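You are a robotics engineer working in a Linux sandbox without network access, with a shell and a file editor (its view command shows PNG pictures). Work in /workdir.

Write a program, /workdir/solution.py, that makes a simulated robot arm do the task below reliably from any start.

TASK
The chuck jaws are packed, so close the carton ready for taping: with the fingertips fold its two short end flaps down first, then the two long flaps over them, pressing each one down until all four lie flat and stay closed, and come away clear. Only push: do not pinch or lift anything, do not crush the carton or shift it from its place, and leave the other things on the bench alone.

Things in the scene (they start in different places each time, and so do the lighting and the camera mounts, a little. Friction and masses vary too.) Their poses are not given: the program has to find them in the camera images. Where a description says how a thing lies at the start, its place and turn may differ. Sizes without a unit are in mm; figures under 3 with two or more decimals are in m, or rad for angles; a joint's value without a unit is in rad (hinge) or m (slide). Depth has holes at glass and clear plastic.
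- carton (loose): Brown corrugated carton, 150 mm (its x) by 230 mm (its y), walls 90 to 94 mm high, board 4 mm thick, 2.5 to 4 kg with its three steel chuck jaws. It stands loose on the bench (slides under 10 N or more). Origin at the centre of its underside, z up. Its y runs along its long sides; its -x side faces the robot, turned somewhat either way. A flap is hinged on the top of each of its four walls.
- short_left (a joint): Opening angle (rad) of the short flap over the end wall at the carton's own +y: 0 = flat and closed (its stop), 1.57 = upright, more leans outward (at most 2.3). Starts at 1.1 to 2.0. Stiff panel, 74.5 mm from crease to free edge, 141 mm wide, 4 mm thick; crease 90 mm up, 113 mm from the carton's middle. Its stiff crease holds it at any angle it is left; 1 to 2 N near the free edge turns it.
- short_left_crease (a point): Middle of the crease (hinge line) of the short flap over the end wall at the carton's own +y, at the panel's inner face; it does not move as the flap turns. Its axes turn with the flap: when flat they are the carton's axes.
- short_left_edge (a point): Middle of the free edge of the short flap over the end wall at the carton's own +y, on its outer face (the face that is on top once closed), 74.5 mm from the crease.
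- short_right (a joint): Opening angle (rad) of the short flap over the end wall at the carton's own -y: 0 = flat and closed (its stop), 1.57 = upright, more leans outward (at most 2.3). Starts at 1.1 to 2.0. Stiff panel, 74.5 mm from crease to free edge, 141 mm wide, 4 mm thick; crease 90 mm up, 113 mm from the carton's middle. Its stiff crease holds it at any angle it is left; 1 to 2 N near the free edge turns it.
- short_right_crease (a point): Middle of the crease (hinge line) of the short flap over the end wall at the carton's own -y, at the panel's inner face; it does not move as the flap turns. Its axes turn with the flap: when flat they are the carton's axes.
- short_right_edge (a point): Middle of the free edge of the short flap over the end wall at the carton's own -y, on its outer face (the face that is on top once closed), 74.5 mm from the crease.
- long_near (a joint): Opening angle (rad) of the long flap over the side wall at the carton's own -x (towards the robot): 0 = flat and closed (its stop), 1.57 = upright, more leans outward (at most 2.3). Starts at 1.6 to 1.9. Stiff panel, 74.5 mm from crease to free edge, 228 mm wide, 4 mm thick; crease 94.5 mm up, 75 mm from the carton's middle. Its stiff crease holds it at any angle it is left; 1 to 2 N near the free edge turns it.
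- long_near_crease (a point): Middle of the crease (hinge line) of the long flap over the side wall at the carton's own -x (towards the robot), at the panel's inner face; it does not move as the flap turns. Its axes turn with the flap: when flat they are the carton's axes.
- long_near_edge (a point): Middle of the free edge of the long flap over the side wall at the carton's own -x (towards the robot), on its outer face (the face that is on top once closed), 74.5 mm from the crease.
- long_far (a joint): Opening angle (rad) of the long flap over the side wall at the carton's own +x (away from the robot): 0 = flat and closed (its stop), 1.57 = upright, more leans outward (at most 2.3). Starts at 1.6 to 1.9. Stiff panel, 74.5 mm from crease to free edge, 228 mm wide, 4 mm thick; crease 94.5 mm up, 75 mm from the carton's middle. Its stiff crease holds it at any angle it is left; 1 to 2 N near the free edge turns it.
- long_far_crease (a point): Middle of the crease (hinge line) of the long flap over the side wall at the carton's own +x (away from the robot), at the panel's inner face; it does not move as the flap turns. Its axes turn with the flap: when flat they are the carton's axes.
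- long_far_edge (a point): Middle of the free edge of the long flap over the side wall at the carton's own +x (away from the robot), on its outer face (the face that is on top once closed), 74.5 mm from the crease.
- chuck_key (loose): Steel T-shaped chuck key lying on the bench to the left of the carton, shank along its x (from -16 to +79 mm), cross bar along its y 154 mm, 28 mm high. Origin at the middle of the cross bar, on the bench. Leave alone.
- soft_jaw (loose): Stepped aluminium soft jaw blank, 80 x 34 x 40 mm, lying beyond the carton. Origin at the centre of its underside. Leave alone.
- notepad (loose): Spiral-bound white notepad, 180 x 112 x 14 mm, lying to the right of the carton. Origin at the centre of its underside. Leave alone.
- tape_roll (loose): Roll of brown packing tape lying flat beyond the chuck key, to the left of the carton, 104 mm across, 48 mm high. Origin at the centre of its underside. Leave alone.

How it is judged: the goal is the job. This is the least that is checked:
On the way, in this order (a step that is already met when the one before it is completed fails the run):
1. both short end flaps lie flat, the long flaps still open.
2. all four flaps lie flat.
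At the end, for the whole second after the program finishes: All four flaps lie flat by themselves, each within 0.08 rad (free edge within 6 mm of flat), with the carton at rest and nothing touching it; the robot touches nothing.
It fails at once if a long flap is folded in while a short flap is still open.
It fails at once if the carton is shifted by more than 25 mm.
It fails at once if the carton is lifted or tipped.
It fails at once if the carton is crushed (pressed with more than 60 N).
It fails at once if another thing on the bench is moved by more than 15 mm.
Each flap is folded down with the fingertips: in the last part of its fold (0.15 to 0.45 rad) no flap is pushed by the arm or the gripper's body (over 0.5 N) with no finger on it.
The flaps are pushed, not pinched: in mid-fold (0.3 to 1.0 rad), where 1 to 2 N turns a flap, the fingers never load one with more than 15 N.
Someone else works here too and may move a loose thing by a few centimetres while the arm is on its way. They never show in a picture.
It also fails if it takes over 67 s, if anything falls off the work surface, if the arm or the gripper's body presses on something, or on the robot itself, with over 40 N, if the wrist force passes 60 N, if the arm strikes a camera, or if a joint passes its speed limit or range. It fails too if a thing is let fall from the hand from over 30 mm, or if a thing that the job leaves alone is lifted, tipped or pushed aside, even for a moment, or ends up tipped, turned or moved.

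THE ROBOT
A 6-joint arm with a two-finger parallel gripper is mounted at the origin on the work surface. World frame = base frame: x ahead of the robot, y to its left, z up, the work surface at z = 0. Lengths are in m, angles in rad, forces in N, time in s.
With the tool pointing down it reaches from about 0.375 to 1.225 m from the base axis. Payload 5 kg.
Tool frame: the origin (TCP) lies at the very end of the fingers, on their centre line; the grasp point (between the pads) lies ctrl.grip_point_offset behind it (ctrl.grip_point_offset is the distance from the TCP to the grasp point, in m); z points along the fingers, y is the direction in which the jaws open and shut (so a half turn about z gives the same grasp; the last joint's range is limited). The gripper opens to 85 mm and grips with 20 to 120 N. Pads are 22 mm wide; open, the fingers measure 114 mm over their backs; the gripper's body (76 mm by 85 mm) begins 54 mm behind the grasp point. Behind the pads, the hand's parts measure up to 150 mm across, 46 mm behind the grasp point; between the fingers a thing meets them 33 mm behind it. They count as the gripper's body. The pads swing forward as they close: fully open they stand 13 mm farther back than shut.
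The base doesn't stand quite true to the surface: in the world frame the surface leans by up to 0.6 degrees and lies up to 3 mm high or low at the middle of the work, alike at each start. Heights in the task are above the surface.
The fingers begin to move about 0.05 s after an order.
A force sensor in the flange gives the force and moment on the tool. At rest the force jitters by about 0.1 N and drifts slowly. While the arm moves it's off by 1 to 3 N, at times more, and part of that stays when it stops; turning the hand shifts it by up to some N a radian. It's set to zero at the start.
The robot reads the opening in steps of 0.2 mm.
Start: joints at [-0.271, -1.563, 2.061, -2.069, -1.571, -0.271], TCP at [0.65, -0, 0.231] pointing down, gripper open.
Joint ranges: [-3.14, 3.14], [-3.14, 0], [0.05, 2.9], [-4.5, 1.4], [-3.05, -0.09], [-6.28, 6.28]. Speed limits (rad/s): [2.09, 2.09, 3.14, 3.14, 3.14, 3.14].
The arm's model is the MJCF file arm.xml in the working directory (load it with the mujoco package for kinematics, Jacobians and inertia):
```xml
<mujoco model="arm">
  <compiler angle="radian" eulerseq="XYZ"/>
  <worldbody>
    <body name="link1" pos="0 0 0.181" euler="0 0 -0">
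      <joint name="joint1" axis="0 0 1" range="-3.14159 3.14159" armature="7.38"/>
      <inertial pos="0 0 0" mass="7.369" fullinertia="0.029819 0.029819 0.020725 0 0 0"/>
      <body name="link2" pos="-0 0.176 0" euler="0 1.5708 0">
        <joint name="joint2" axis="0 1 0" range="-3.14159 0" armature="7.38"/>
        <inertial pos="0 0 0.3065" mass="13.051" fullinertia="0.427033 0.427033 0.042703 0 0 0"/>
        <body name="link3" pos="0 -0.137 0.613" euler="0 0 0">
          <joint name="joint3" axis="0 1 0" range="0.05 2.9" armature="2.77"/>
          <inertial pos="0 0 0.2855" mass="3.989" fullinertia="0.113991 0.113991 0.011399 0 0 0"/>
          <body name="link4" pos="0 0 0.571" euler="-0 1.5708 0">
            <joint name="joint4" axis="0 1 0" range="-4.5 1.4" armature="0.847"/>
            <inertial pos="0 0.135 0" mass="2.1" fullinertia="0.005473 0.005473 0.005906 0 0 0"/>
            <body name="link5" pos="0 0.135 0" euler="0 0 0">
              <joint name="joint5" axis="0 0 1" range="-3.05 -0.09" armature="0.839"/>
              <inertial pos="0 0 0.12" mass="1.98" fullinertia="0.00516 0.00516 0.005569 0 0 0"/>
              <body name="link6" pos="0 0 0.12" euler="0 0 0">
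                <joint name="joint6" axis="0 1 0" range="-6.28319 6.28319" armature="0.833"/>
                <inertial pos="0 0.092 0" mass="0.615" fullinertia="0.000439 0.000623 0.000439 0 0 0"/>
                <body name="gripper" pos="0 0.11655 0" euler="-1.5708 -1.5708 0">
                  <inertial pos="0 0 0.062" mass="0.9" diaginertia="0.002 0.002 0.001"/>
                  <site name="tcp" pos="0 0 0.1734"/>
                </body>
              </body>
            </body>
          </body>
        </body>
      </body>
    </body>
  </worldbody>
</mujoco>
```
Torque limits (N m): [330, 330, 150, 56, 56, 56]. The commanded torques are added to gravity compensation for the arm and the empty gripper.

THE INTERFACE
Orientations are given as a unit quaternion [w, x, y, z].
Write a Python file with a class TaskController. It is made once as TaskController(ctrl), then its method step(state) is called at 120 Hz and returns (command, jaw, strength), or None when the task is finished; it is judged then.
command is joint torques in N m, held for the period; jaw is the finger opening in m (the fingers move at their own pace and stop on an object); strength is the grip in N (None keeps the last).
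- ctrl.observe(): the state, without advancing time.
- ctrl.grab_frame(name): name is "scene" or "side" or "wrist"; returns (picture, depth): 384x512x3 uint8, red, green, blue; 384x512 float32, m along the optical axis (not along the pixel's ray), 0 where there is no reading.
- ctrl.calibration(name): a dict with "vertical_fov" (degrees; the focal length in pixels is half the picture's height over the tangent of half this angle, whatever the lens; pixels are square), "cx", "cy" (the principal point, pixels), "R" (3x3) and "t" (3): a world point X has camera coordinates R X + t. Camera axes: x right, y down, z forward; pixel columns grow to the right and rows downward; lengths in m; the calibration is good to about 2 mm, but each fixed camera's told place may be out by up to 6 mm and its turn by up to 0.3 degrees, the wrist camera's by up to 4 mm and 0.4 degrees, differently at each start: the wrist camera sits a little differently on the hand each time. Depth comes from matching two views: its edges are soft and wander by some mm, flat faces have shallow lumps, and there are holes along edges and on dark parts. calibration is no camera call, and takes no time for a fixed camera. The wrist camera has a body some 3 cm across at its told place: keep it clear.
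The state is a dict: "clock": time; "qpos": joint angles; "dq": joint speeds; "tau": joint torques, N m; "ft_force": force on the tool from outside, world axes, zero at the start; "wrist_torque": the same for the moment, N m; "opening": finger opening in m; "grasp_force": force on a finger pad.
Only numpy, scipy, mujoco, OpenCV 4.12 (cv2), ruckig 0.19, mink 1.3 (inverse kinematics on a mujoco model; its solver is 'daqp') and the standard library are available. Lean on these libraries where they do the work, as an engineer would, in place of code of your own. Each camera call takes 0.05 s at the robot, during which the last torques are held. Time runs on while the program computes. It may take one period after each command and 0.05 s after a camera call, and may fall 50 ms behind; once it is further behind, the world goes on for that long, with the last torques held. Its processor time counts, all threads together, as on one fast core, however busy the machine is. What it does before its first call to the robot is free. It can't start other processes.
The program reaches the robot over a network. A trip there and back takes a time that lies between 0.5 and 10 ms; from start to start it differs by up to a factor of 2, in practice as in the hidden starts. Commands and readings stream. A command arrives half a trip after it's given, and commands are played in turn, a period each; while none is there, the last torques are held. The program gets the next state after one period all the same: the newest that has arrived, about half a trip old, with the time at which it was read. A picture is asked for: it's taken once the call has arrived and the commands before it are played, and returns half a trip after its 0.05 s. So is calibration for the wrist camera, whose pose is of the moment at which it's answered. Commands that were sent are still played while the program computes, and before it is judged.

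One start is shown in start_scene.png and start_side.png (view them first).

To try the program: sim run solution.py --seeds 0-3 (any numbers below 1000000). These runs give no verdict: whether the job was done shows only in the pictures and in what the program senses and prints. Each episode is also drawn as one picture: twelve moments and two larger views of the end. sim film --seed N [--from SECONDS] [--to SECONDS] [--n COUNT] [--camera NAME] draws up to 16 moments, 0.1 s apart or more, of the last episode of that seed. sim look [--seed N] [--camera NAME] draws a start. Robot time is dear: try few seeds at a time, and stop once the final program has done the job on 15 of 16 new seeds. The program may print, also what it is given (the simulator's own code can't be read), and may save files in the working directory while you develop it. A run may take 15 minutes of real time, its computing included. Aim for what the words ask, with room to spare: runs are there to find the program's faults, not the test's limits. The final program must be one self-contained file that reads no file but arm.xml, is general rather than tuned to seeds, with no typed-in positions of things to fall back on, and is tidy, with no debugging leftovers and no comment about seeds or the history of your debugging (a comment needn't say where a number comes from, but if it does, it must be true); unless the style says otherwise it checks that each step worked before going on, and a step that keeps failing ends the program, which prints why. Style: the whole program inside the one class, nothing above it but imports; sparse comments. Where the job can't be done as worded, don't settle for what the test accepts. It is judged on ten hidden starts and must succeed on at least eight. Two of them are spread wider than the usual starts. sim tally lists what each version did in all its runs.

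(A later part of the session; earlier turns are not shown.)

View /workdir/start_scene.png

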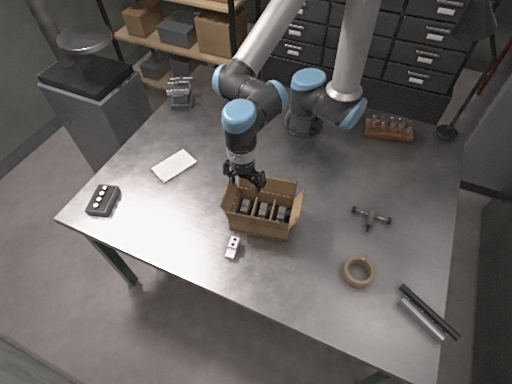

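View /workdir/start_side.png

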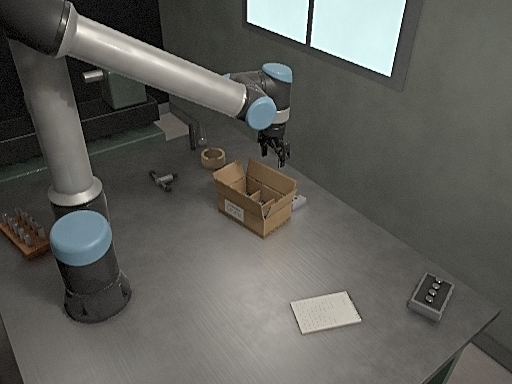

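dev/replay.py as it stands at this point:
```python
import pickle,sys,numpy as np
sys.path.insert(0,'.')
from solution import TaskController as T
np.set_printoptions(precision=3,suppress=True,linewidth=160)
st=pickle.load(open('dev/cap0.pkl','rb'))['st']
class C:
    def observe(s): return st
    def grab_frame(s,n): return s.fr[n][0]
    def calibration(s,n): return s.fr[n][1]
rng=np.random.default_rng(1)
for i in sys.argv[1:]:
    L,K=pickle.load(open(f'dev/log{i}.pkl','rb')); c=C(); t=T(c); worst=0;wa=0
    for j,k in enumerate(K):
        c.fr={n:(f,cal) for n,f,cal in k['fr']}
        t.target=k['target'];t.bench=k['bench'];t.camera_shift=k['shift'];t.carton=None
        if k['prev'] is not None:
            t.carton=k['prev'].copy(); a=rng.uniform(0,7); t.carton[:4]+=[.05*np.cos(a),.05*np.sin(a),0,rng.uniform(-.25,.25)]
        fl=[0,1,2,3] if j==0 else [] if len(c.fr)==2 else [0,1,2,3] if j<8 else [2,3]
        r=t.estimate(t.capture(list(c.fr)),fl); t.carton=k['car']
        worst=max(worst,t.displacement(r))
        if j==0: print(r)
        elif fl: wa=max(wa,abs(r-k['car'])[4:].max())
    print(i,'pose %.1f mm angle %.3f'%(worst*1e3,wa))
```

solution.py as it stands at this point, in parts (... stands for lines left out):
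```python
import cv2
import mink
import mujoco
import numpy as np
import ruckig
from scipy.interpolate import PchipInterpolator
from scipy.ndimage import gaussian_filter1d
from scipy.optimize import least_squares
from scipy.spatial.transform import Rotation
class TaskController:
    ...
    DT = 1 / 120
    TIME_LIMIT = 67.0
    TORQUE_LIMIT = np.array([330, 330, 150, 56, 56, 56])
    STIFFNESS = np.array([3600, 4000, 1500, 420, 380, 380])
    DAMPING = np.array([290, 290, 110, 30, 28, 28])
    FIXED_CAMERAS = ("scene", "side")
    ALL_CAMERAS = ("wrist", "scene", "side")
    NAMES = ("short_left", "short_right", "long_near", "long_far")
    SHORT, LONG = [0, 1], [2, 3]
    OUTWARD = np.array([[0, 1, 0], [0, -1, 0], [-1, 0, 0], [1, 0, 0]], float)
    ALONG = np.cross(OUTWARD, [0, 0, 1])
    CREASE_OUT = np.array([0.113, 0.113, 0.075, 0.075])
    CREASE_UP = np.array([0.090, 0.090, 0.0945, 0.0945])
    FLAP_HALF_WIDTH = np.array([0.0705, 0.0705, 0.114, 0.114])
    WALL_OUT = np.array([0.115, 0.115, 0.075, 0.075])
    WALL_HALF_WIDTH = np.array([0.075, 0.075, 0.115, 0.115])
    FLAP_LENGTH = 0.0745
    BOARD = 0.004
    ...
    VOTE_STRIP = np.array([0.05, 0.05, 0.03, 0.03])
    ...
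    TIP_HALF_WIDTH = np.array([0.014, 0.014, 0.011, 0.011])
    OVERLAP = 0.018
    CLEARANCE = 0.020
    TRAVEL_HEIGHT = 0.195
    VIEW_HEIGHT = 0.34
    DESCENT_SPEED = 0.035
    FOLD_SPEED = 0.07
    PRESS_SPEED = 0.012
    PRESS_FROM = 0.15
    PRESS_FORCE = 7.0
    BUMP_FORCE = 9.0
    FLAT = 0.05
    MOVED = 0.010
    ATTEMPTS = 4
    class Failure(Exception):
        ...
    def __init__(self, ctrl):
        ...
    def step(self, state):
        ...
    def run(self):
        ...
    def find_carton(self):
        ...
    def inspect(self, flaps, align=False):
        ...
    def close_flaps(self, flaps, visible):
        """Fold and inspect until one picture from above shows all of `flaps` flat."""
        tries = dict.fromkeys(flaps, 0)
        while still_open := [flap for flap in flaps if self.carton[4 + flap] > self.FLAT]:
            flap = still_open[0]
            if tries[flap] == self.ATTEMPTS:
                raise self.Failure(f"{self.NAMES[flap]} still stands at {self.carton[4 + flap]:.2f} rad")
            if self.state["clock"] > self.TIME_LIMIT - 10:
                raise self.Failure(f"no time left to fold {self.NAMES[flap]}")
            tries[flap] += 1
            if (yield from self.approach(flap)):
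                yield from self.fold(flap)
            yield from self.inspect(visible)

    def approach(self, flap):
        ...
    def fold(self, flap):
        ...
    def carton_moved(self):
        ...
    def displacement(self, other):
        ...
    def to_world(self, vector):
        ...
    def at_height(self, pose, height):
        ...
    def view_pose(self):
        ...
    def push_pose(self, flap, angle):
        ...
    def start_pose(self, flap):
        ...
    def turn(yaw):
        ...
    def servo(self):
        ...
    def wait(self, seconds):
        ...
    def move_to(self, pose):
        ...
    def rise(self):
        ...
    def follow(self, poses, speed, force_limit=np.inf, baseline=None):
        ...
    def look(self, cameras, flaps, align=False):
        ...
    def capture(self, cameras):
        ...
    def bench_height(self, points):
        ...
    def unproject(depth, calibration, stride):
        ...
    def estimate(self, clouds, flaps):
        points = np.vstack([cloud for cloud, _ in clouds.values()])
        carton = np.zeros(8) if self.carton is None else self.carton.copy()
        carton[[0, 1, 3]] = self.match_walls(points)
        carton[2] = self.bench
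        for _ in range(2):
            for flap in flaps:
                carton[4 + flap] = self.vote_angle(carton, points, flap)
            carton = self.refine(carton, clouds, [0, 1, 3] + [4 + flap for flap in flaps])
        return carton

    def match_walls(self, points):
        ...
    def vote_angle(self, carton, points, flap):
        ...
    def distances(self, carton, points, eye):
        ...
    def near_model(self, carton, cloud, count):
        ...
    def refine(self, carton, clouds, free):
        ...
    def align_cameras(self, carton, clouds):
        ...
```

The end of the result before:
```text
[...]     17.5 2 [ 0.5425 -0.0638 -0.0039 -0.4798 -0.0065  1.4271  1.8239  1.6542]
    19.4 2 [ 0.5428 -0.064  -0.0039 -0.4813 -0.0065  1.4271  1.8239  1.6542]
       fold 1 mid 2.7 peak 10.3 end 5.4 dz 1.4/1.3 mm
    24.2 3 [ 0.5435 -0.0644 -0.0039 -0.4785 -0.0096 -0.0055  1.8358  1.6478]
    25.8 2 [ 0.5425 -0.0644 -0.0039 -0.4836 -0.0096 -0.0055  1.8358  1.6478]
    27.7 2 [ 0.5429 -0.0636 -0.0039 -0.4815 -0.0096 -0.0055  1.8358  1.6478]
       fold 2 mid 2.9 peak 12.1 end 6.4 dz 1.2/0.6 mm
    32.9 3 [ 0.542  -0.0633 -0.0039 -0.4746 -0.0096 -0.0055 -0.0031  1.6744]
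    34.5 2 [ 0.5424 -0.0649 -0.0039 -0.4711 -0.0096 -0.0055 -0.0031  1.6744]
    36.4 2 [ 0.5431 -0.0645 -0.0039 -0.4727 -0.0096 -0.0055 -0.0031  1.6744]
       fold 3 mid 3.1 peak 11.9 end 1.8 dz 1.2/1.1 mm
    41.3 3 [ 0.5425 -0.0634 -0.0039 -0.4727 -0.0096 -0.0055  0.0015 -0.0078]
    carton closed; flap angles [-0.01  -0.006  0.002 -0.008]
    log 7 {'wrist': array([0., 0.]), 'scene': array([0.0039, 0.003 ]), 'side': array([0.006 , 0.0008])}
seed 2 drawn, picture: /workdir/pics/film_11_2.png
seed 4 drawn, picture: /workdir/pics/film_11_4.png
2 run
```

```bash
cd /workdir; python - <<'E'
exec(open('dev/ed.py').read())
rep("        carton = np.zeros(8) if self.carton is None else self.carton.copy()\n","        # A flap that has not been seen yet counts as open.\n        carton = np.repeat([0.0, np.pi / 2], 4) if self.carton is None else self.carton.copy()\n")
rep("until one picture from above shows","until one look from above shows")
save()
E
python dev/replay.py 2; cat solution.py
```

```text
[ 0.626 -0.049  0.    -0.383  1.113  1.421  1.647  1.597]
2 pose 1.2 mm angle 0.006
import cv2
import mink
import mujoco
import numpy as np
import ruckig
from scipy.interpolate import PchipInterpolator
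from scipy.ndimage import gaussian_filter1d
from scipy.optimize import least_squares
from scipy.spatial.transform import Rotation


class TaskController:
    """Closes the carton's flaps one by one, pushing with the shut fingertips.

    The carton estimate is [x, y, z, yaw, four flap angles]; flaps are indexed as in NAMES.
    """

    DT = 1 / 120
    TIME_LIMIT = 67.0
    TORQUE_LIMIT = np.array([330, 330, 150, 56, 56, 56])
    STIFFNESS = np.array([3600, 4000, 1500, 420, 380, 380])
    DAMPING = np.array([290, 290, 110, 30, 28, 28])
    FIXED_CAMERAS = ("scene", "side")
    ALL_CAMERAS = ("wrist", "scene", "side")

    NAMES = ("short_left", "short_right", "long_near", "long_far")
    SHORT, LONG = [0, 1], [2, 3]
    OUTWARD = np.array([[0, 1, 0], [0, -1, 0], [-1, 0, 0], [1, 0, 0]], float)
    ALONG = np.cross(OUTWARD, [0, 0, 1])
    CREASE_OUT = np.array([0.113, 0.113, 0.075, 0.075])
    CREASE_UP = np.array([0.090, 0.090, 0.0945, 0.0945])
    FLAP_HALF_WIDTH = np.array([0.0705, 0.0705, 0.114, 0.114])
    WALL_OUT = np.array([0.115, 0.115, 0.075, 0.075])
    WALL_HALF_WIDTH = np.array([0.075, 0.075, 0.115, 0.115])
    FLAP_LENGTH = 0.0745
    BOARD = 0.004
    # Half-width of the strip of each flap that the neighbouring flaps leave clear.
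    VOTE_STRIP = np.array([0.05, 0.05, 0.03, 0.03])

    # The jaws stay lined up with the carton's y: finger backs meet short flaps, finger sides long ones.
    TIP_HALF_WIDTH = np.array([0.014, 0.014, 0.011, 0.011])
    OVERLAP = 0.018
    CLEARANCE = 0.020
    TRAVEL_HEIGHT = 0.195
    VIEW_HEIGHT = 0.34
    DESCENT_SPEED = 0.035
    FOLD_SPEED = 0.07
    PRESS_SPEED = 0.012
    PRESS_FROM = 0.15
    PRESS_FORCE = 7.0
    BUMP_FORCE = 9.0
    FLAT = 0.05
    MOVED = 0.010
    ATTEMPTS = 4

    class Failure(Exception):
        pass

    def __init__(self, ctrl):
        self.ctrl = ctrl
        self.model = mujoco.MjModel.from_xml_path("arm.xml")
        self.model.opt.gravity[:] = 0
        self.model.opt.disableflags |= mujoco.mjtDisableBit.mjDSBL_CONSTRAINT
        self.data = mujoco.MjData(self.model)
        self.ik = mink.Configuration(self.model)
        self.ik_task = mink.FrameTask("tcp", "site", position_cost=1.0, orientation_cost=0.5)
        self.ik_limits = [mink.ConfigurationLimit(self.model)]
        self.rng = np.random.default_rng(0)

        self.state = ctrl.observe()
        self.q_ref = np.array(self.state["qpos"], float)
        self.dq_ref = np.zeros(6)
        self.integral = np.zeros(6)
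        self.force = np.zeros(3)
        self.ik.update(self.q_ref)
        start = self.ik.get_transform_frame_to_world("tcp", "site")
        self.down = start.rotation().as_matrix()
        self.target = np.append(start.translation(), 0.0)

        self.carton = None
        self.bench = 0.0
        self.camera_shift = {name: np.zeros(2) for name in self.ALL_CAMERAS}
        self.job = self.run()

    def step(self, state):
        self.state = state
        self.force += 0.35 * (np.asarray(state["ft_force"]) - self.force)
        try:
            coast = next(self.job)
        except StopIteration:
            return None
        return np.zeros(6) if coast else self.servo(), 0.0, 20.0

    # ---- the job ----

    def run(self):
        try:
            yield from self.find_carton()
            yield from self.close_flaps(self.SHORT, visible=self.SHORT + self.LONG)
            yield from self.close_flaps(self.LONG, visible=self.LONG)
            print("carton closed; flap angles", np.round(self.carton[4:], 3))
        except self.Failure as failure:
            print("giving up:", failure)
            yield from self.rise()

    def find_carton(self):
        self.carton = yield from self.look(self.FIXED_CAMERAS, self.SHORT + self.LONG)
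        for _ in range(self.ATTEMPTS):
            before = self.carton
            yield from self.inspect(self.SHORT + self.LONG, align=True)
            if self.displacement(before) < 1.5 * self.MOVED:
                return
        raise self.Failure("the carton does not stay in one place")

    def inspect(self, flaps, align=False):
        """Measure the carton's pose and the angles of `flaps` from above."""
        yield from self.rise()
        yield from self.move_to(self.view_pose())
        self.carton = yield from self.look(self.ALL_CAMERAS, flaps, align)

    def close_flaps(self, flaps, visible):
        """Fold and inspect until one look from above shows all of `flaps` flat."""
        tries = dict.fromkeys(flaps, 0)
        while still_open := [flap for flap in flaps if self.carton[4 + flap] > self.FLAT]:
            flap = still_open[0]
            if tries[flap] == self.ATTEMPTS:
                raise self.Failure(f"{self.NAMES[flap]} still stands at {self.carton[4 + flap]:.2f} rad")
            if self.state["clock"] > self.TIME_LIMIT - 10:
                raise self.Failure(f"no time left to fold {self.NAMES[flap]}")
            tries[flap] += 1
            if (yield from self.approach(flap)):
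                yield from self.fold(flap)
            yield from self.inspect(visible)

    def approach(self, flap):
        """Lower the fingers outside the flap; False if they meet something or the carton has moved."""
        start = self.start_pose(flap)
        yield from self.move_to(self.at_height(start, self.TRAVEL_HEIGHT))
        if (yield from self.carton_moved()):
            return False
        if not (yield from self.follow([start], self.DESCENT_SPEED, self.BUMP_FORCE)):
            print(f"touched something on the way down to {self.NAMES[flap]}")
            return False
        return not (yield from self.carton_moved())

    def fold(self, flap):
        """Sweep the flap round its crease until nearly flat, then press it slowly onto its stop."""
        unloaded = self.force.copy()
        angles = np.linspace(max(self.carton[4 + flap], self.PRESS_FROM), self.PRESS_FROM, 24)
        if not (yield from self.follow([self.push_pose(flap, a) for a in angles], self.FOLD_SPEED, self.BUMP_FORCE)):
            print(f"{self.NAMES[flap]} resisted; backing off")
            yield from self.follow([self.target + self.to_world(0.008 * self.OUTWARD[flap] + [0, 0, 0.004])], 0.05)
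            return
        below_stop = self.push_pose(flap, 0.0) - [0, 0, 0.010, 0]
        yield from self.follow([below_stop], self.PRESS_SPEED, self.PRESS_FORCE, unloaded)
        yield from self.wait(0.25)

    def carton_moved(self):
        seen = yield from self.look(self.FIXED_CAMERAS, [])
        moved = self.displacement(seen) > self.MOVED
        if moved:
            print("the carton has moved; looking again")
            self.carton = seen
        return moved

    def displacement(self, other):
        change = self.carton - other
        return np.linalg.norm(change[:2]) + self.WALL_OUT[0] * abs(change[3])

    # ---- tool poses, as [x, y, z, yaw] with the tool pointing down ----

    def to_world(self, vector):
        return np.append(self.turn(self.carton[3]) @ vector, 0.0)

    def at_height(self, pose, height):
        return np.array([pose[0], pose[1], self.carton[2] + height, pose[3]])

    def view_pose(self):
        return self.carton[:4] + self.to_world([-0.02, 0, self.VIEW_HEIGHT])

    def push_pose(self, flap, angle):
        """Past upright the finger's flank carries the free edge; below it the tip rides on the panel."""
        reach = self.FLAP_LENGTH - (self.OVERLAP if angle < np.pi / 2 else 0.0)
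        drop = 0.0 if angle < np.pi / 2 else self.OVERLAP
        out = -reach * np.cos(angle) + self.BOARD * np.sin(angle)
        up = reach * np.sin(angle) + self.BOARD * np.cos(angle) - drop
        tip = (self.CREASE_OUT[flap] + out + self.TIP_HALF_WIDTH[flap]) * self.OUTWARD[flap]
        return self.carton[:4] + self.to_world(tip + [0, 0, self.CREASE_UP[flap] + up])

    def start_pose(self, flap):
        angle = self.carton[4 + flap]
        away = self.OUTWARD[flap] * np.sin(min(angle, np.pi / 2)) + [0, 0, max(np.cos(angle), 0.0)]
        return self.push_pose(flap, angle) + self.to_world(self.CLEARANCE * away)

    @staticmethod
    def turn(yaw):
        return Rotation.from_rotvec([0, 0, yaw]).as_matrix()

    # ---- motion ----

    def servo(self):
        q, dq = self.state["qpos"], self.state["dq"]
        pose = mink.SE3.from_rotation_and_translation(
            mink.SO3.from_matrix(self.turn(self.target[3]) @ self.down), self.target[:3])
        self.ik_task.set_target(pose)
        dq_ref = mink.solve_ik(self.ik, [self.ik_task], self.DT, "daqp", 1e-8, limits=self.ik_limits)
        self.ik.integrate_inplace(dq_ref, self.DT)
        ddq_ref = np.clip((dq_ref - self.dq_ref) / self.DT, -10, 10)
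        error = self.q_ref - q
        feedback = self.STIFFNESS * error + self.DAMPING * (self.dq_ref - dq)
        self.integral = np.clip(self.integral + 2.5 * error * self.DT, -0.006, 0.006)
        self.data.qpos[:], self.data.qvel[:], self.data.qacc[:] = q, dq_ref, ddq_ref
        mujoco.mj_inverse(self.model, self.data)
        self.q_ref, self.dq_ref = self.ik.q.copy(), dq_ref
        torque = self.data.qfrc_inverse + feedback + self.STIFFNESS * self.integral
        return np.clip(torque, -self.TORQUE_LIMIT, self.TORQUE_LIMIT)

    def wait(self, seconds):
        for _ in range(round(seconds / self.DT)):
            yield

    def move_to(self, pose):
        if not (yield from self.follow([pose], 0.35, 25.0)):
            raise self.Failure("the hand hit something in transit")

    def rise(self):
        if self.carton is not None and self.target[2] < self.carton[2] + self.TRAVEL_HEIGHT:
            yield from self.follow([self.at_height(self.target, self.TRAVEL_HEIGHT)], 0.25)

    def follow(self, poses, speed, force_limit=np.inf, baseline=None):
        """Move smoothly through the poses; False if the force limit stopped the move short."""
        if baseline is None:
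            baseline = self.force.copy()
        poses = np.vstack([self.target, poses])
        steps = np.linalg.norm(np.diff(poses, axis=0) * [1, 1, 1, 0.3], axis=1)
        distance = np.append(0.0, np.cumsum(steps + 1e-9))
        path = PchipInterpolator(distance, poses)
        timing, request, output = ruckig.Ruckig(1, self.DT), ruckig.InputParameter(1), ruckig.OutputParameter(1)
        request.target_position = [distance[-1]]
        request.max_velocity, request.max_acceleration, request.max_jerk = [speed], [0.9], [8.0]
        result = ruckig.Result.Working
        while result == ruckig.Result.Working:
            if np.linalg.norm(self.force - baseline) > force_limit:
                return False
            result = timing.update(request, output)
            output.pass_to_input(request)
            self.target = path(output.new_position[0])
            yield
        return True

    # ---- perception ----

    def look(self, cameras, flaps, align=False):
        """A new carton estimate; only the angles of `flaps` are measured afresh."""
        yield from self.wait(0.25)
        # The last command is held while the program looks and computes: coast on gravity compensation.
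        yield True
        clouds = self.capture(cameras)
        carton = self.estimate(clouds, flaps)
        if align:
            carton = self.align_cameras(carton, clouds)
        yield True
        yield from self.wait(0.1)
        return carton

    def capture(self, cameras):
        """Per camera: world points at the carton's heights, without the hand, and the camera's place."""
        clouds = {}
        for name in cameras:
            _, depth = self.ctrl.grab_frame(name)
            calibration = self.ctrl.calibration(name)
            points, eye = self.unproject(depth, calibration, 3 if name == "wrist" else 1)
            bench = self.bench_height(points)
            if name == "wrist":
                self.bench = bench
            points += np.append(self.camera_shift[name], self.bench - bench)
            radius = np.linalg.norm(points[:, :2], axis=1)
            points = points[(points[:, 2] > 0.03) & (points[:, 2] < 0.185) & (radius > 0.25) & (radius < 1.25)]
            above_tip = points[:, 2] - self.target[2]
            hand = (above_tip > -0.012) & (np.linalg.norm(points[:, :2] - self.target[:2], axis=1)
                                           < np.interp(above_tip, [0.02, 0.06], [0.028, 0.08]))
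            clouds[name] = (points[~hand], eye)
        return clouds

    def bench_height(self, points):
        """Height of the bench plane under the carton, as one camera sees it."""
        offset = points[:, :2] - (self.target if self.carton is None else self.carton)[:2]
        near = (np.abs(points[:, 2]) < 0.03) & (np.linalg.norm(offset, axis=1) < 0.3)
        if near.sum() < 200:
            raise self.Failure("cannot see the bench")
        design, heights = np.column_stack([np.ones(near.sum()), offset[near]]), points[near, 2]
        plane = np.array([np.median(heights), 0.0, 0.0])
        for band in (0.008, 0.004):
            inliers = np.abs(design @ plane - heights) < band
            plane = np.linalg.lstsq(design[inliers], heights[inliers])[0]
        return plane[0]

    @staticmethod
    def unproject(depth, calibration, stride):
        focal = depth.shape[0] / 2 / np.tan(np.radians(calibration["vertical_fov"]) / 2)
        spread = cv2.morphologyEx(depth, cv2.MORPH_GRADIENT, np.ones((3, 3), np.uint8))
        smooth = (depth > 0) & (depth < 2.2) & (spread < 12 * depth / focal)
        rows, columns = (stride * index for index in np.nonzero(smooth[::stride, ::stride]))
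        z = depth[rows, columns]
        points = np.column_stack([(columns - calibration["cx"]) * z / focal, (rows - calibration["cy"]) * z / focal, z])
        rotation, translation = np.asarray(calibration["R"]), np.asarray(calibration["t"])
        return (points - translation) @ rotation, -translation @ rotation

    def estimate(self, clouds, flaps):
        points = np.vstack([cloud for cloud, _ in clouds.values()])
        # A flap that has not been seen yet counts as open.
        carton = np.repeat([0.0, np.pi / 2], 4) if self.carton is None else self.carton.copy()
        carton[[0, 1, 3]] = self.match_walls(points)
        carton[2] = self.bench
        for _ in range(2):
            for flap in flaps:
                carton[4 + flap] = self.vote_angle(carton, points, flap)
            carton = self.refine(carton, clouds, [0, 1, 3] + [4 + flap for flap in flaps])
        return carton

    def match_walls(self, points):
        """Coarse x, y and yaw: slide the walls' outline over a top view of the points at wall height."""
        if self.carton is None:
            centre, half, yaws = self.target[:2], 0.6, np.arange(-1.3, 1.31, 0.065)
        else:
            centre, half, yaws = self.carton[:2], 0.26, self.carton[3] + np.arange(-0.42, 0.43, 0.06)
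        cell = 0.005
        edges = np.arange(-half, half + cell / 2, cell)
        walls = points[(points[:, 2] > 0.05) & (points[:, 2] < 0.1), :2] - centre
        view = np.minimum(np.histogram2d(*walls.T, [edges, edges])[0], 3).astype(np.float32)
        grid = np.stack(np.mgrid[-34:35, -34:35], axis=-1) * cell
        best = (0.0,)
        for yaw in yaws:
            outside = np.max(np.abs(grid @ self.turn(yaw)[:2, :2]) - (self.WALL_OUT[[2, 0]] - self.BOARD / 2), axis=-1)
            outline = np.exp(-(outside / 0.008) ** 2) - 0.5 * ((outside > 0.015) & (outside < 0.035))
            score = cv2.filter2D(view, -1, outline.astype(np.float32), borderType=cv2.BORDER_CONSTANT)
            index = np.unravel_index(score.argmax(), score.shape)
            best = max(best, (score[index], *(centre + edges[list(index)] + cell / 2), yaw))
        if best[0] < 60:
            raise self.Failure("cannot see the carton")
        return best[1:]

    def vote_angle(self, carton, points, flap):
        """Coarse flap angle: the commonest bearing of the points around the middle of its crease."""
        local = (points - carton[:3]) @ self.turn(carton[3])
        inward = self.CREASE_OUT[flap] - local @ self.OUTWARD[flap]
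        up = local[:, 2] - self.CREASE_UP[flap]
        radius = np.hypot(inward, up)
        bearing = np.arctan2(up, inward)
        edges = np.arange(-0.1, 2.5, 0.04)
        near = ((np.abs(local @ self.ALONG[flap]) < self.VOTE_STRIP[flap]) & (radius > 0.03) & (radius < 0.08)
                & (bearing > edges[0]) & (bearing < edges[-1]))
        if near.sum() < 15:
            return carton[4 + flap]
        # A flat flap shows fully to every camera; a raised one may be seen edge-on, so its points count more.
        weights = np.clip(bearing[near], 0.2, 1.0)
        votes = gaussian_filter1d(np.histogram(bearing[near], edges, weights=weights)[0], 1.5)
        return edges[votes.argmax()] + 0.02

    def distances(self, carton, points, eye):
        """Distance from each point to the nearest wall or flap face that is turned to its camera."""
        rotation = self.turn(carton[3])
        local, eye = (points - carton[:3]) @ rotation, (eye - carton[:3]) @ rotation
        # Walls are treated as upright panels hinged at the bench.
        angles = np.append(carton[4:], [np.pi / 2] * 4)[:, None]
        outward, along, z = np.tile(self.OUTWARD, (2, 1)), np.tile(self.ALONG, (2, 1)), np.array([0, 0, 1])
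        hinge = (np.append(self.CREASE_OUT, self.WALL_OUT - self.BOARD)[:, None] * outward
                 + np.append(self.CREASE_UP, np.zeros(4))[:, None] * z)
        radial = -np.cos(angles) * outward + np.sin(angles) * z
        normal = np.sin(angles) * outward + np.cos(angles) * z
        length = np.append([self.FLAP_LENGTH] * 4, self.CREASE_UP)
        half_width = np.append(self.FLAP_HALF_WIDTH, self.WALL_HALF_WIDTH)
        plane = np.sum(hinge * normal, axis=1)
        depth = local @ normal.T - plane - self.BOARD * (eye @ normal.T > plane)
        beyond = np.abs(local @ radial.T - np.sum(hinge * radial, axis=1) - length / 2) - length / 2
        beside = np.abs(local @ along.T) - half_width
        return np.sqrt(np.min(depth ** 2 + np.maximum(beyond, 0) ** 2 + np.maximum(beside, 0) ** 2, axis=1))

    def near_model(self, carton, cloud, count):
        points, eye = cloud
        points = points[np.linalg.norm(points[:, :2] - carton[:2], axis=1) < 0.22]
        points = self.rng.permutation(points)[:3 * count]
        return points[self.distances(carton, points, eye) < 0.015][:count], eye

    def refine(self, carton, clouds, free):
        """Robust fit of the entries `free` of the carton estimate; what is not seen stays as it was."""
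        samples = [self.near_model(carton, cloud, 1200 if name == "wrist" else 500) for name, cloud in clouds.items()]
        points = np.vstack([sample for sample, _ in samples])
        eyes = np.vstack([np.broadcast_to(eye, sample.shape) for sample, eye in samples])
        if len(points) < 100:
            raise self.Failure("too little of the carton is in view")
        basis = np.diag([1.0, 1, 1, 8, 15, 15, 15, 15])[:, free]
        fit = least_squares(lambda x: np.append(self.distances(carton + basis @ x, points, eyes), x),
                            np.zeros(len(free)), loss="cauchy", f_scale=0.002, x_scale=0.005, max_nfev=15, ftol=1e-4)
        return carton + basis @ fit.x

    def align_cameras(self, carton, clouds):
        """Shift the fixed cameras' points into line with the wrist camera's view of the carton."""
        carton = self.refine(carton, {"wrist": clouds["wrist"]}, [0, 1, 3])
        for name in self.FIXED_CAMERAS:
            seen = self.refine(carton, {name: clouds[name]}, [0, 1])
            self.camera_shift[name] += carton[:2] - seen[:2]
        return carton
```

```bash
cd /workdir; sim run solution.py --seeds 100-107 | sed 's/(forces smoothed.*limit)//'
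```

```text
seed 100: ran (40.19 s, 0.53 s of it while the program computed)
  peaks : {'wrist_N': 9.89, 'joint_speed': 0.3}
  printed:
    carton closed; flap angles [-0.014 -0.006 -0.001 -0.008]
seed 101: ran (38.0 s, 0.47 s of it while the program computed)
  peaks : {'wrist_N': 9.85, 'joint_speed': 0.3}
  printed:
    carton closed; flap angles [0.003 0.005 0.01  0.006]
seed 102: ran (37.11 s, 0.53 s of it while the program computed)
  peaks : {'wrist_N': 9.22, 'joint_speed': 0.3}
  printed:
    carton closed; flap angles [-0.014 -0.007  0.004 -0.001]
seed 103: ran (37.96 s, 0.5 s of it while the program computed)
  peaks : {'wrist_N': 9.69, 'joint_speed': 0.3}
  printed:
    carton closed; flap angles [-0.002 -0.001  0.008 -0.002]
seed 104: ran (38.92 s, 0.52 s of it while the program computed)
  peaks : {'wrist_N': 9.98, 'joint_speed': 0.3}
  printed:
    carton closed; flap angles [-0.012 -0.001 -0.001 -0.002]
seed 105: ran (37.98 s, 0.49 s of it while the program computed)
  peaks : {'wrist_N': 9.77, 'joint_speed': 0.3}
  printed:
    carton closed; flap angles [-0.001 -0.003  0.005 -0.001]
seed 106: ran (39.65 s, 0.55 s of it while the program computed)
  peaks : {'wrist_N': 9.94, 'joint_speed': 0.29}
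  printed:
    carton closed; flap angles [-0.007 -0.017 -0.005 -0.009]
seed 107: ran (37.63 s, 0.53 s of it while the program computed)
  peaks : {'wrist_N': 9.03, 'joint_speed': 0.29}
  printed:
    carton closed; flap angles [-0.001 -0.01   0.002 -0.005]
seed 100 drawn, picture: /workdir/pics/film_19_100.png
seed 101 drawn, picture: /workdir/pics/film_19_101.png
seed 102 drawn, picture: /workdir/pics/film_19_102.png
seed 103 drawn, picture: /workdir/pics/film_19_103.png
seed 104 drawn, picture: /workdir/pics/film_19_104.png
seed 105 drawn, picture: /workdir/pics/film_19_105.png
seed 106 drawn, picture: /workdir/pics/film_19_106.png
seed 107 drawn, picture: /workdir/pics/film_19_107.png
8 run
```

```bash
cd /workdir; sim run solution.py --seeds 108-115 | sed 's/(forces smoothed.*limit)//' | grep -v drawn
python - <<'E'
import cv2,glob,numpy as np
for b in (100,108):
    r=[]
    for s in range(b,b+8):
        im=cv2.imread(glob.glob(f'pics/film_*_{s}.png')[0])
        t=np.hstack([im[:225,:300],im[450:675,900:],cv2.resize(im[675:,:600],(300,225))]); r.append(t)
    cv2.imwrite(f'dev/m{b}.png',np.hstack([np.vstack(r[:4]),np.vstack(r[4:])]))
E
sim tally
```

View /workdir/dev/m100.png

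View /workdir/dev/m108.png

```text
seed 108: ran (35.69 s, 0.51 s of it while the program computed)
  peaks : {'wrist_N': 9.85, 'joint_speed': 0.3}
  printed:
    carton closed; flap angles [0.003 0.008 0.012 0.009]
seed 109: ran (36.83 s, 0.47 s of it while the program computed)
  peaks : {'wrist_N': 9.42, 'joint_speed': 0.28}
  printed:
    carton closed; flap angles [-0.006  0.017  0.014  0.008]
seed 110: ran (38.66 s, 0.53 s of it while the program computed)
  peaks : {'wrist_N': 9.33, 'joint_speed': 0.3}
  printed:
    carton closed; flap angles [-0.004  0.006  0.004  0.003]
seed 111: ran (38.1 s, 0.58 s of it while the program computed)
  peaks : {'wrist_N': 9.82, 'joint_speed': 0.32}
  printed:
    carton closed; flap angles [ 0.009 -0.001  0.011  0.005]
seed 112: ran (38.13 s, 0.5 s of it while the program computed)
  peaks : {'wrist_N': 9.18, 'joint_speed': 0.27}
  printed:
    carton closed; flap angles [-0.01   0.003  0.004 -0.003]
seed 113: ran (39.29 s, 0.57 s of it while the program computed)
  peaks : {'wrist_N': 9.22, 'joint_speed': 0.3}
  printed:
    carton closed; flap angles [-0.019  0.002  0.002 -0.005]
seed 114: ran (37.02 s, 0.49 s of it while the program computed)
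  peaks : {'wrist_N': 8.4, 'joint_speed': 0.29}
  printed:
    carton closed; flap angles [ 0.001 -0.001  0.006  0.006]
seed 115: ran (34.94 s, 0.54 s of it while the program computed)
  peaks : {'wrist_N': 9.46, 'joint_speed': 0.31}
  printed:
    carton closed; flap angles [0.007 0.006 0.013 0.015]
8 run
version 1, dev/cap.py: 3 runs, on seeds 0-2; peak wrist force 0 N, highest fall 0 mm, largest shift of a thing to be left alone 0 mm
version 2, dev/dbg.py: 1 runs, on seeds 1; peak wrist force 33 N, highest fall 0 mm, largest shift of a thing to be left alone 0 mm
version 3, dev/dbg.py: 1 runs, on seeds 1; peak wrist force 10 N, highest fall 0 mm, largest shift of a thing to be left alone 0 mm
version 4, dev/dbg.py: 4 runs, on seeds 2-5; peak wrist force 10 N, highest fall 0 mm, largest shift of a thing to be left alone 0 mm
version 5, dev/fake.py: 2 runs, on seeds 2,4; peak wrist force 10 N, highest fall 0 mm, largest shift of a thing to be left alone 0 mm
version 6, solution.py as it stands: 16 runs, on seeds 100-115; peak wrist force 10 N, highest fall 0 mm, largest shift of a thing to be left alone 0 mm
```

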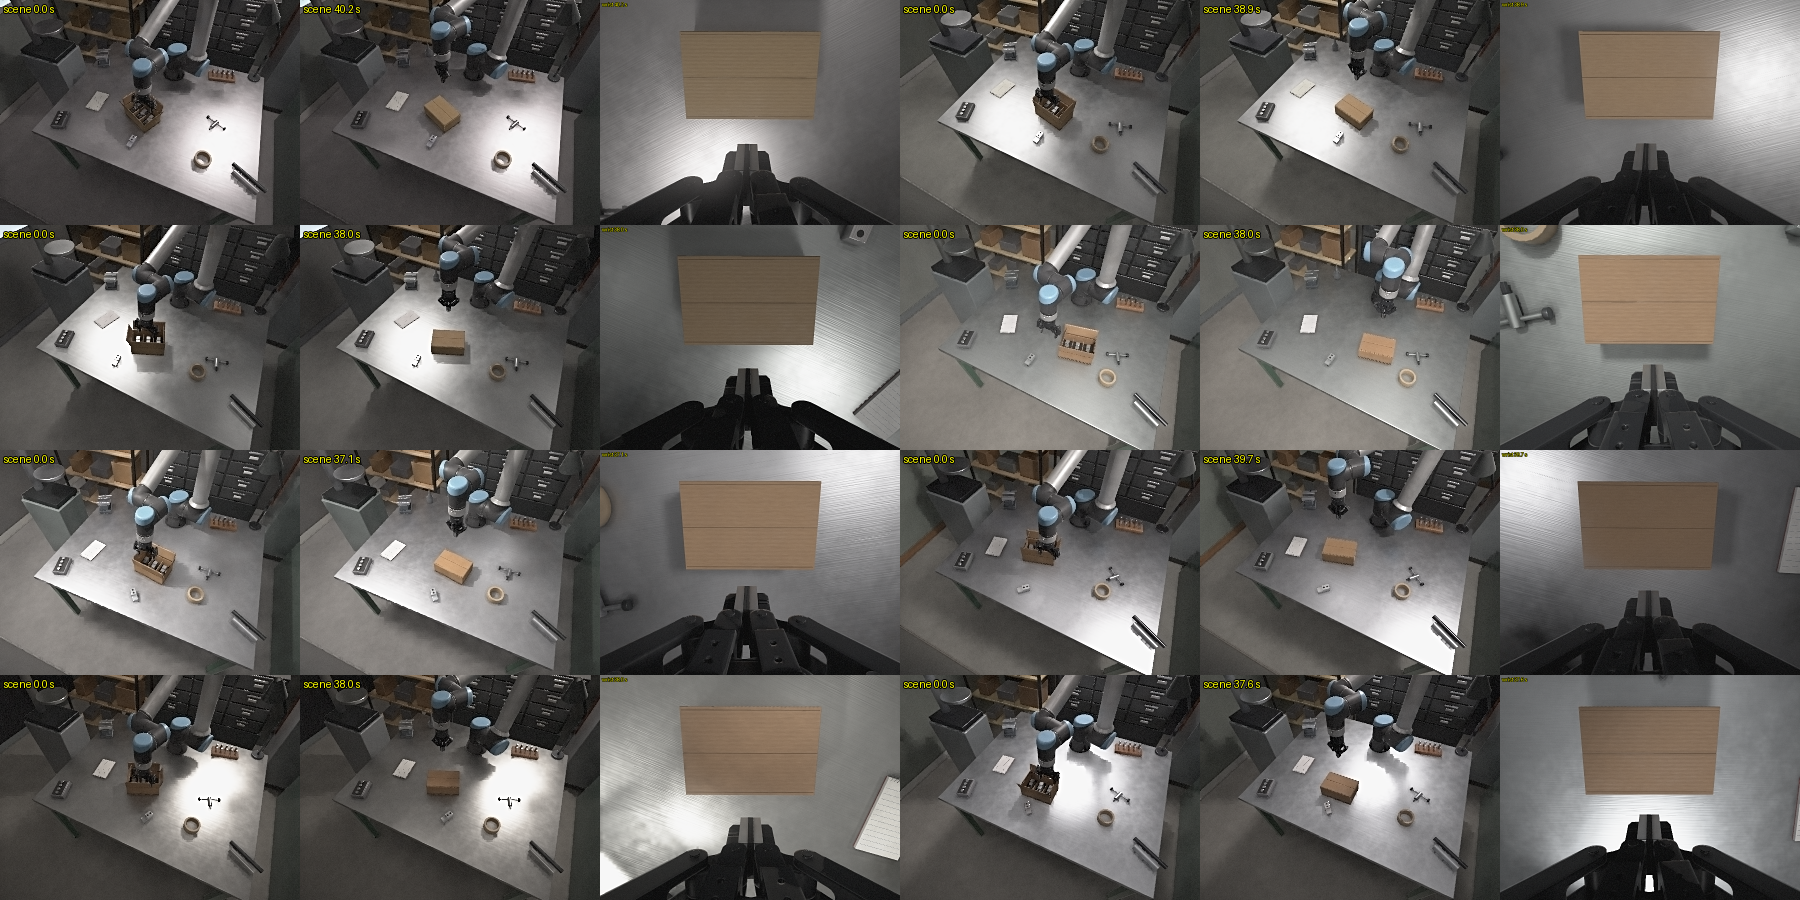

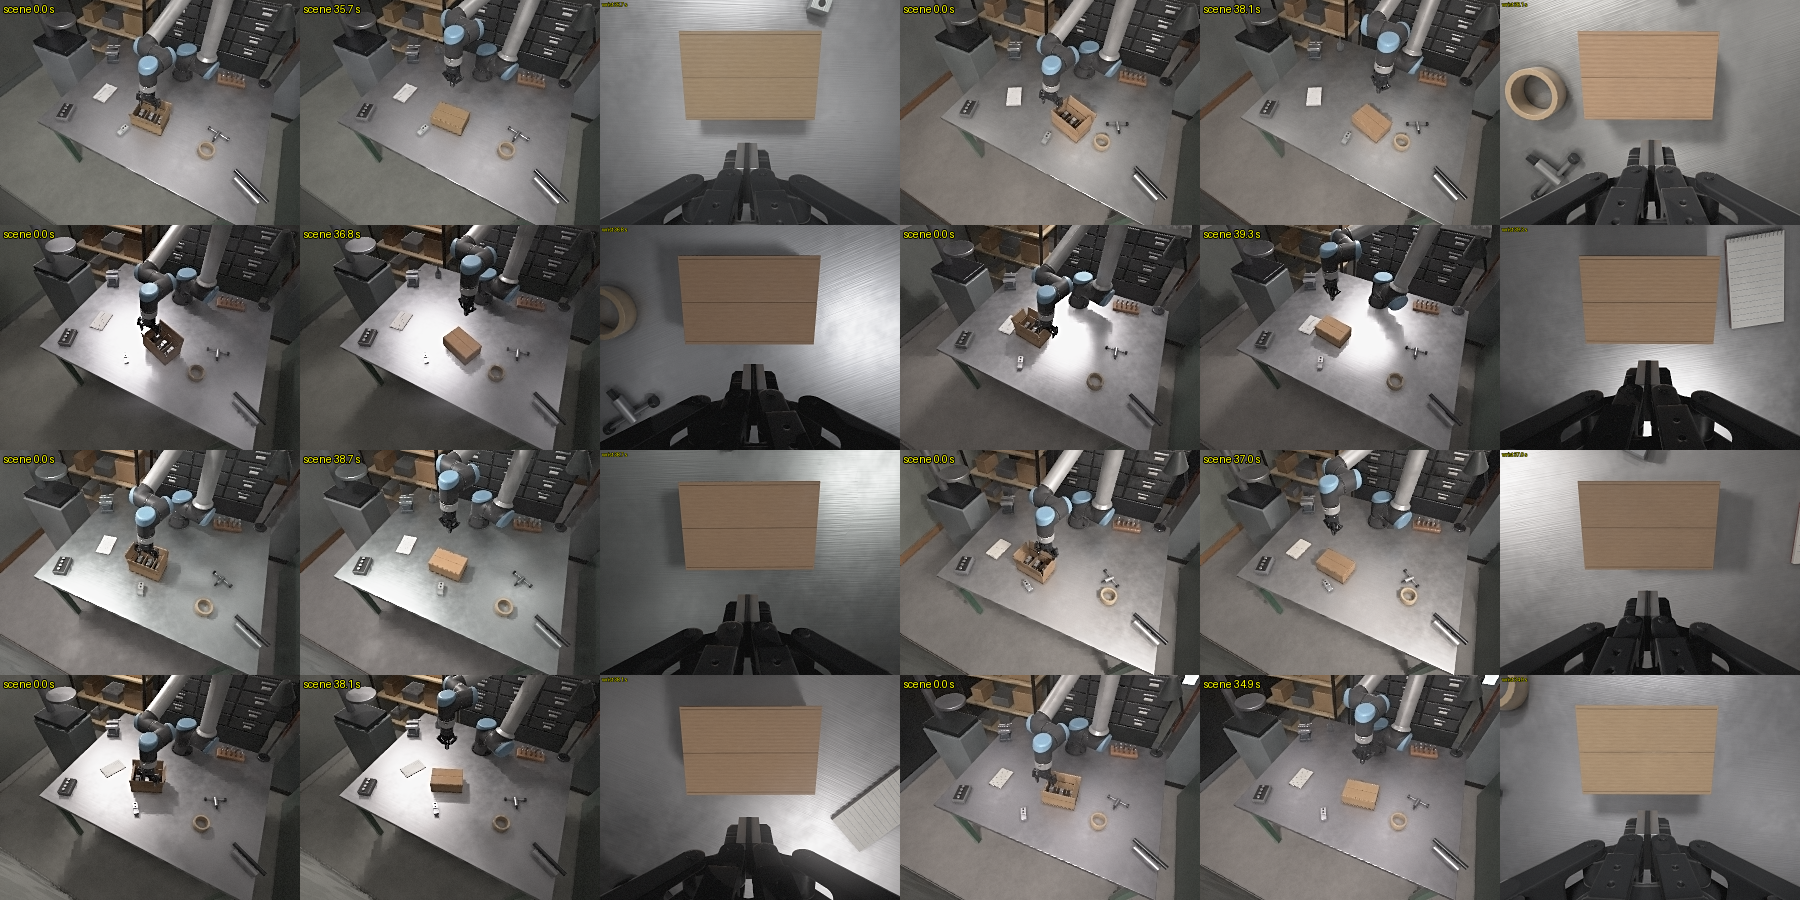

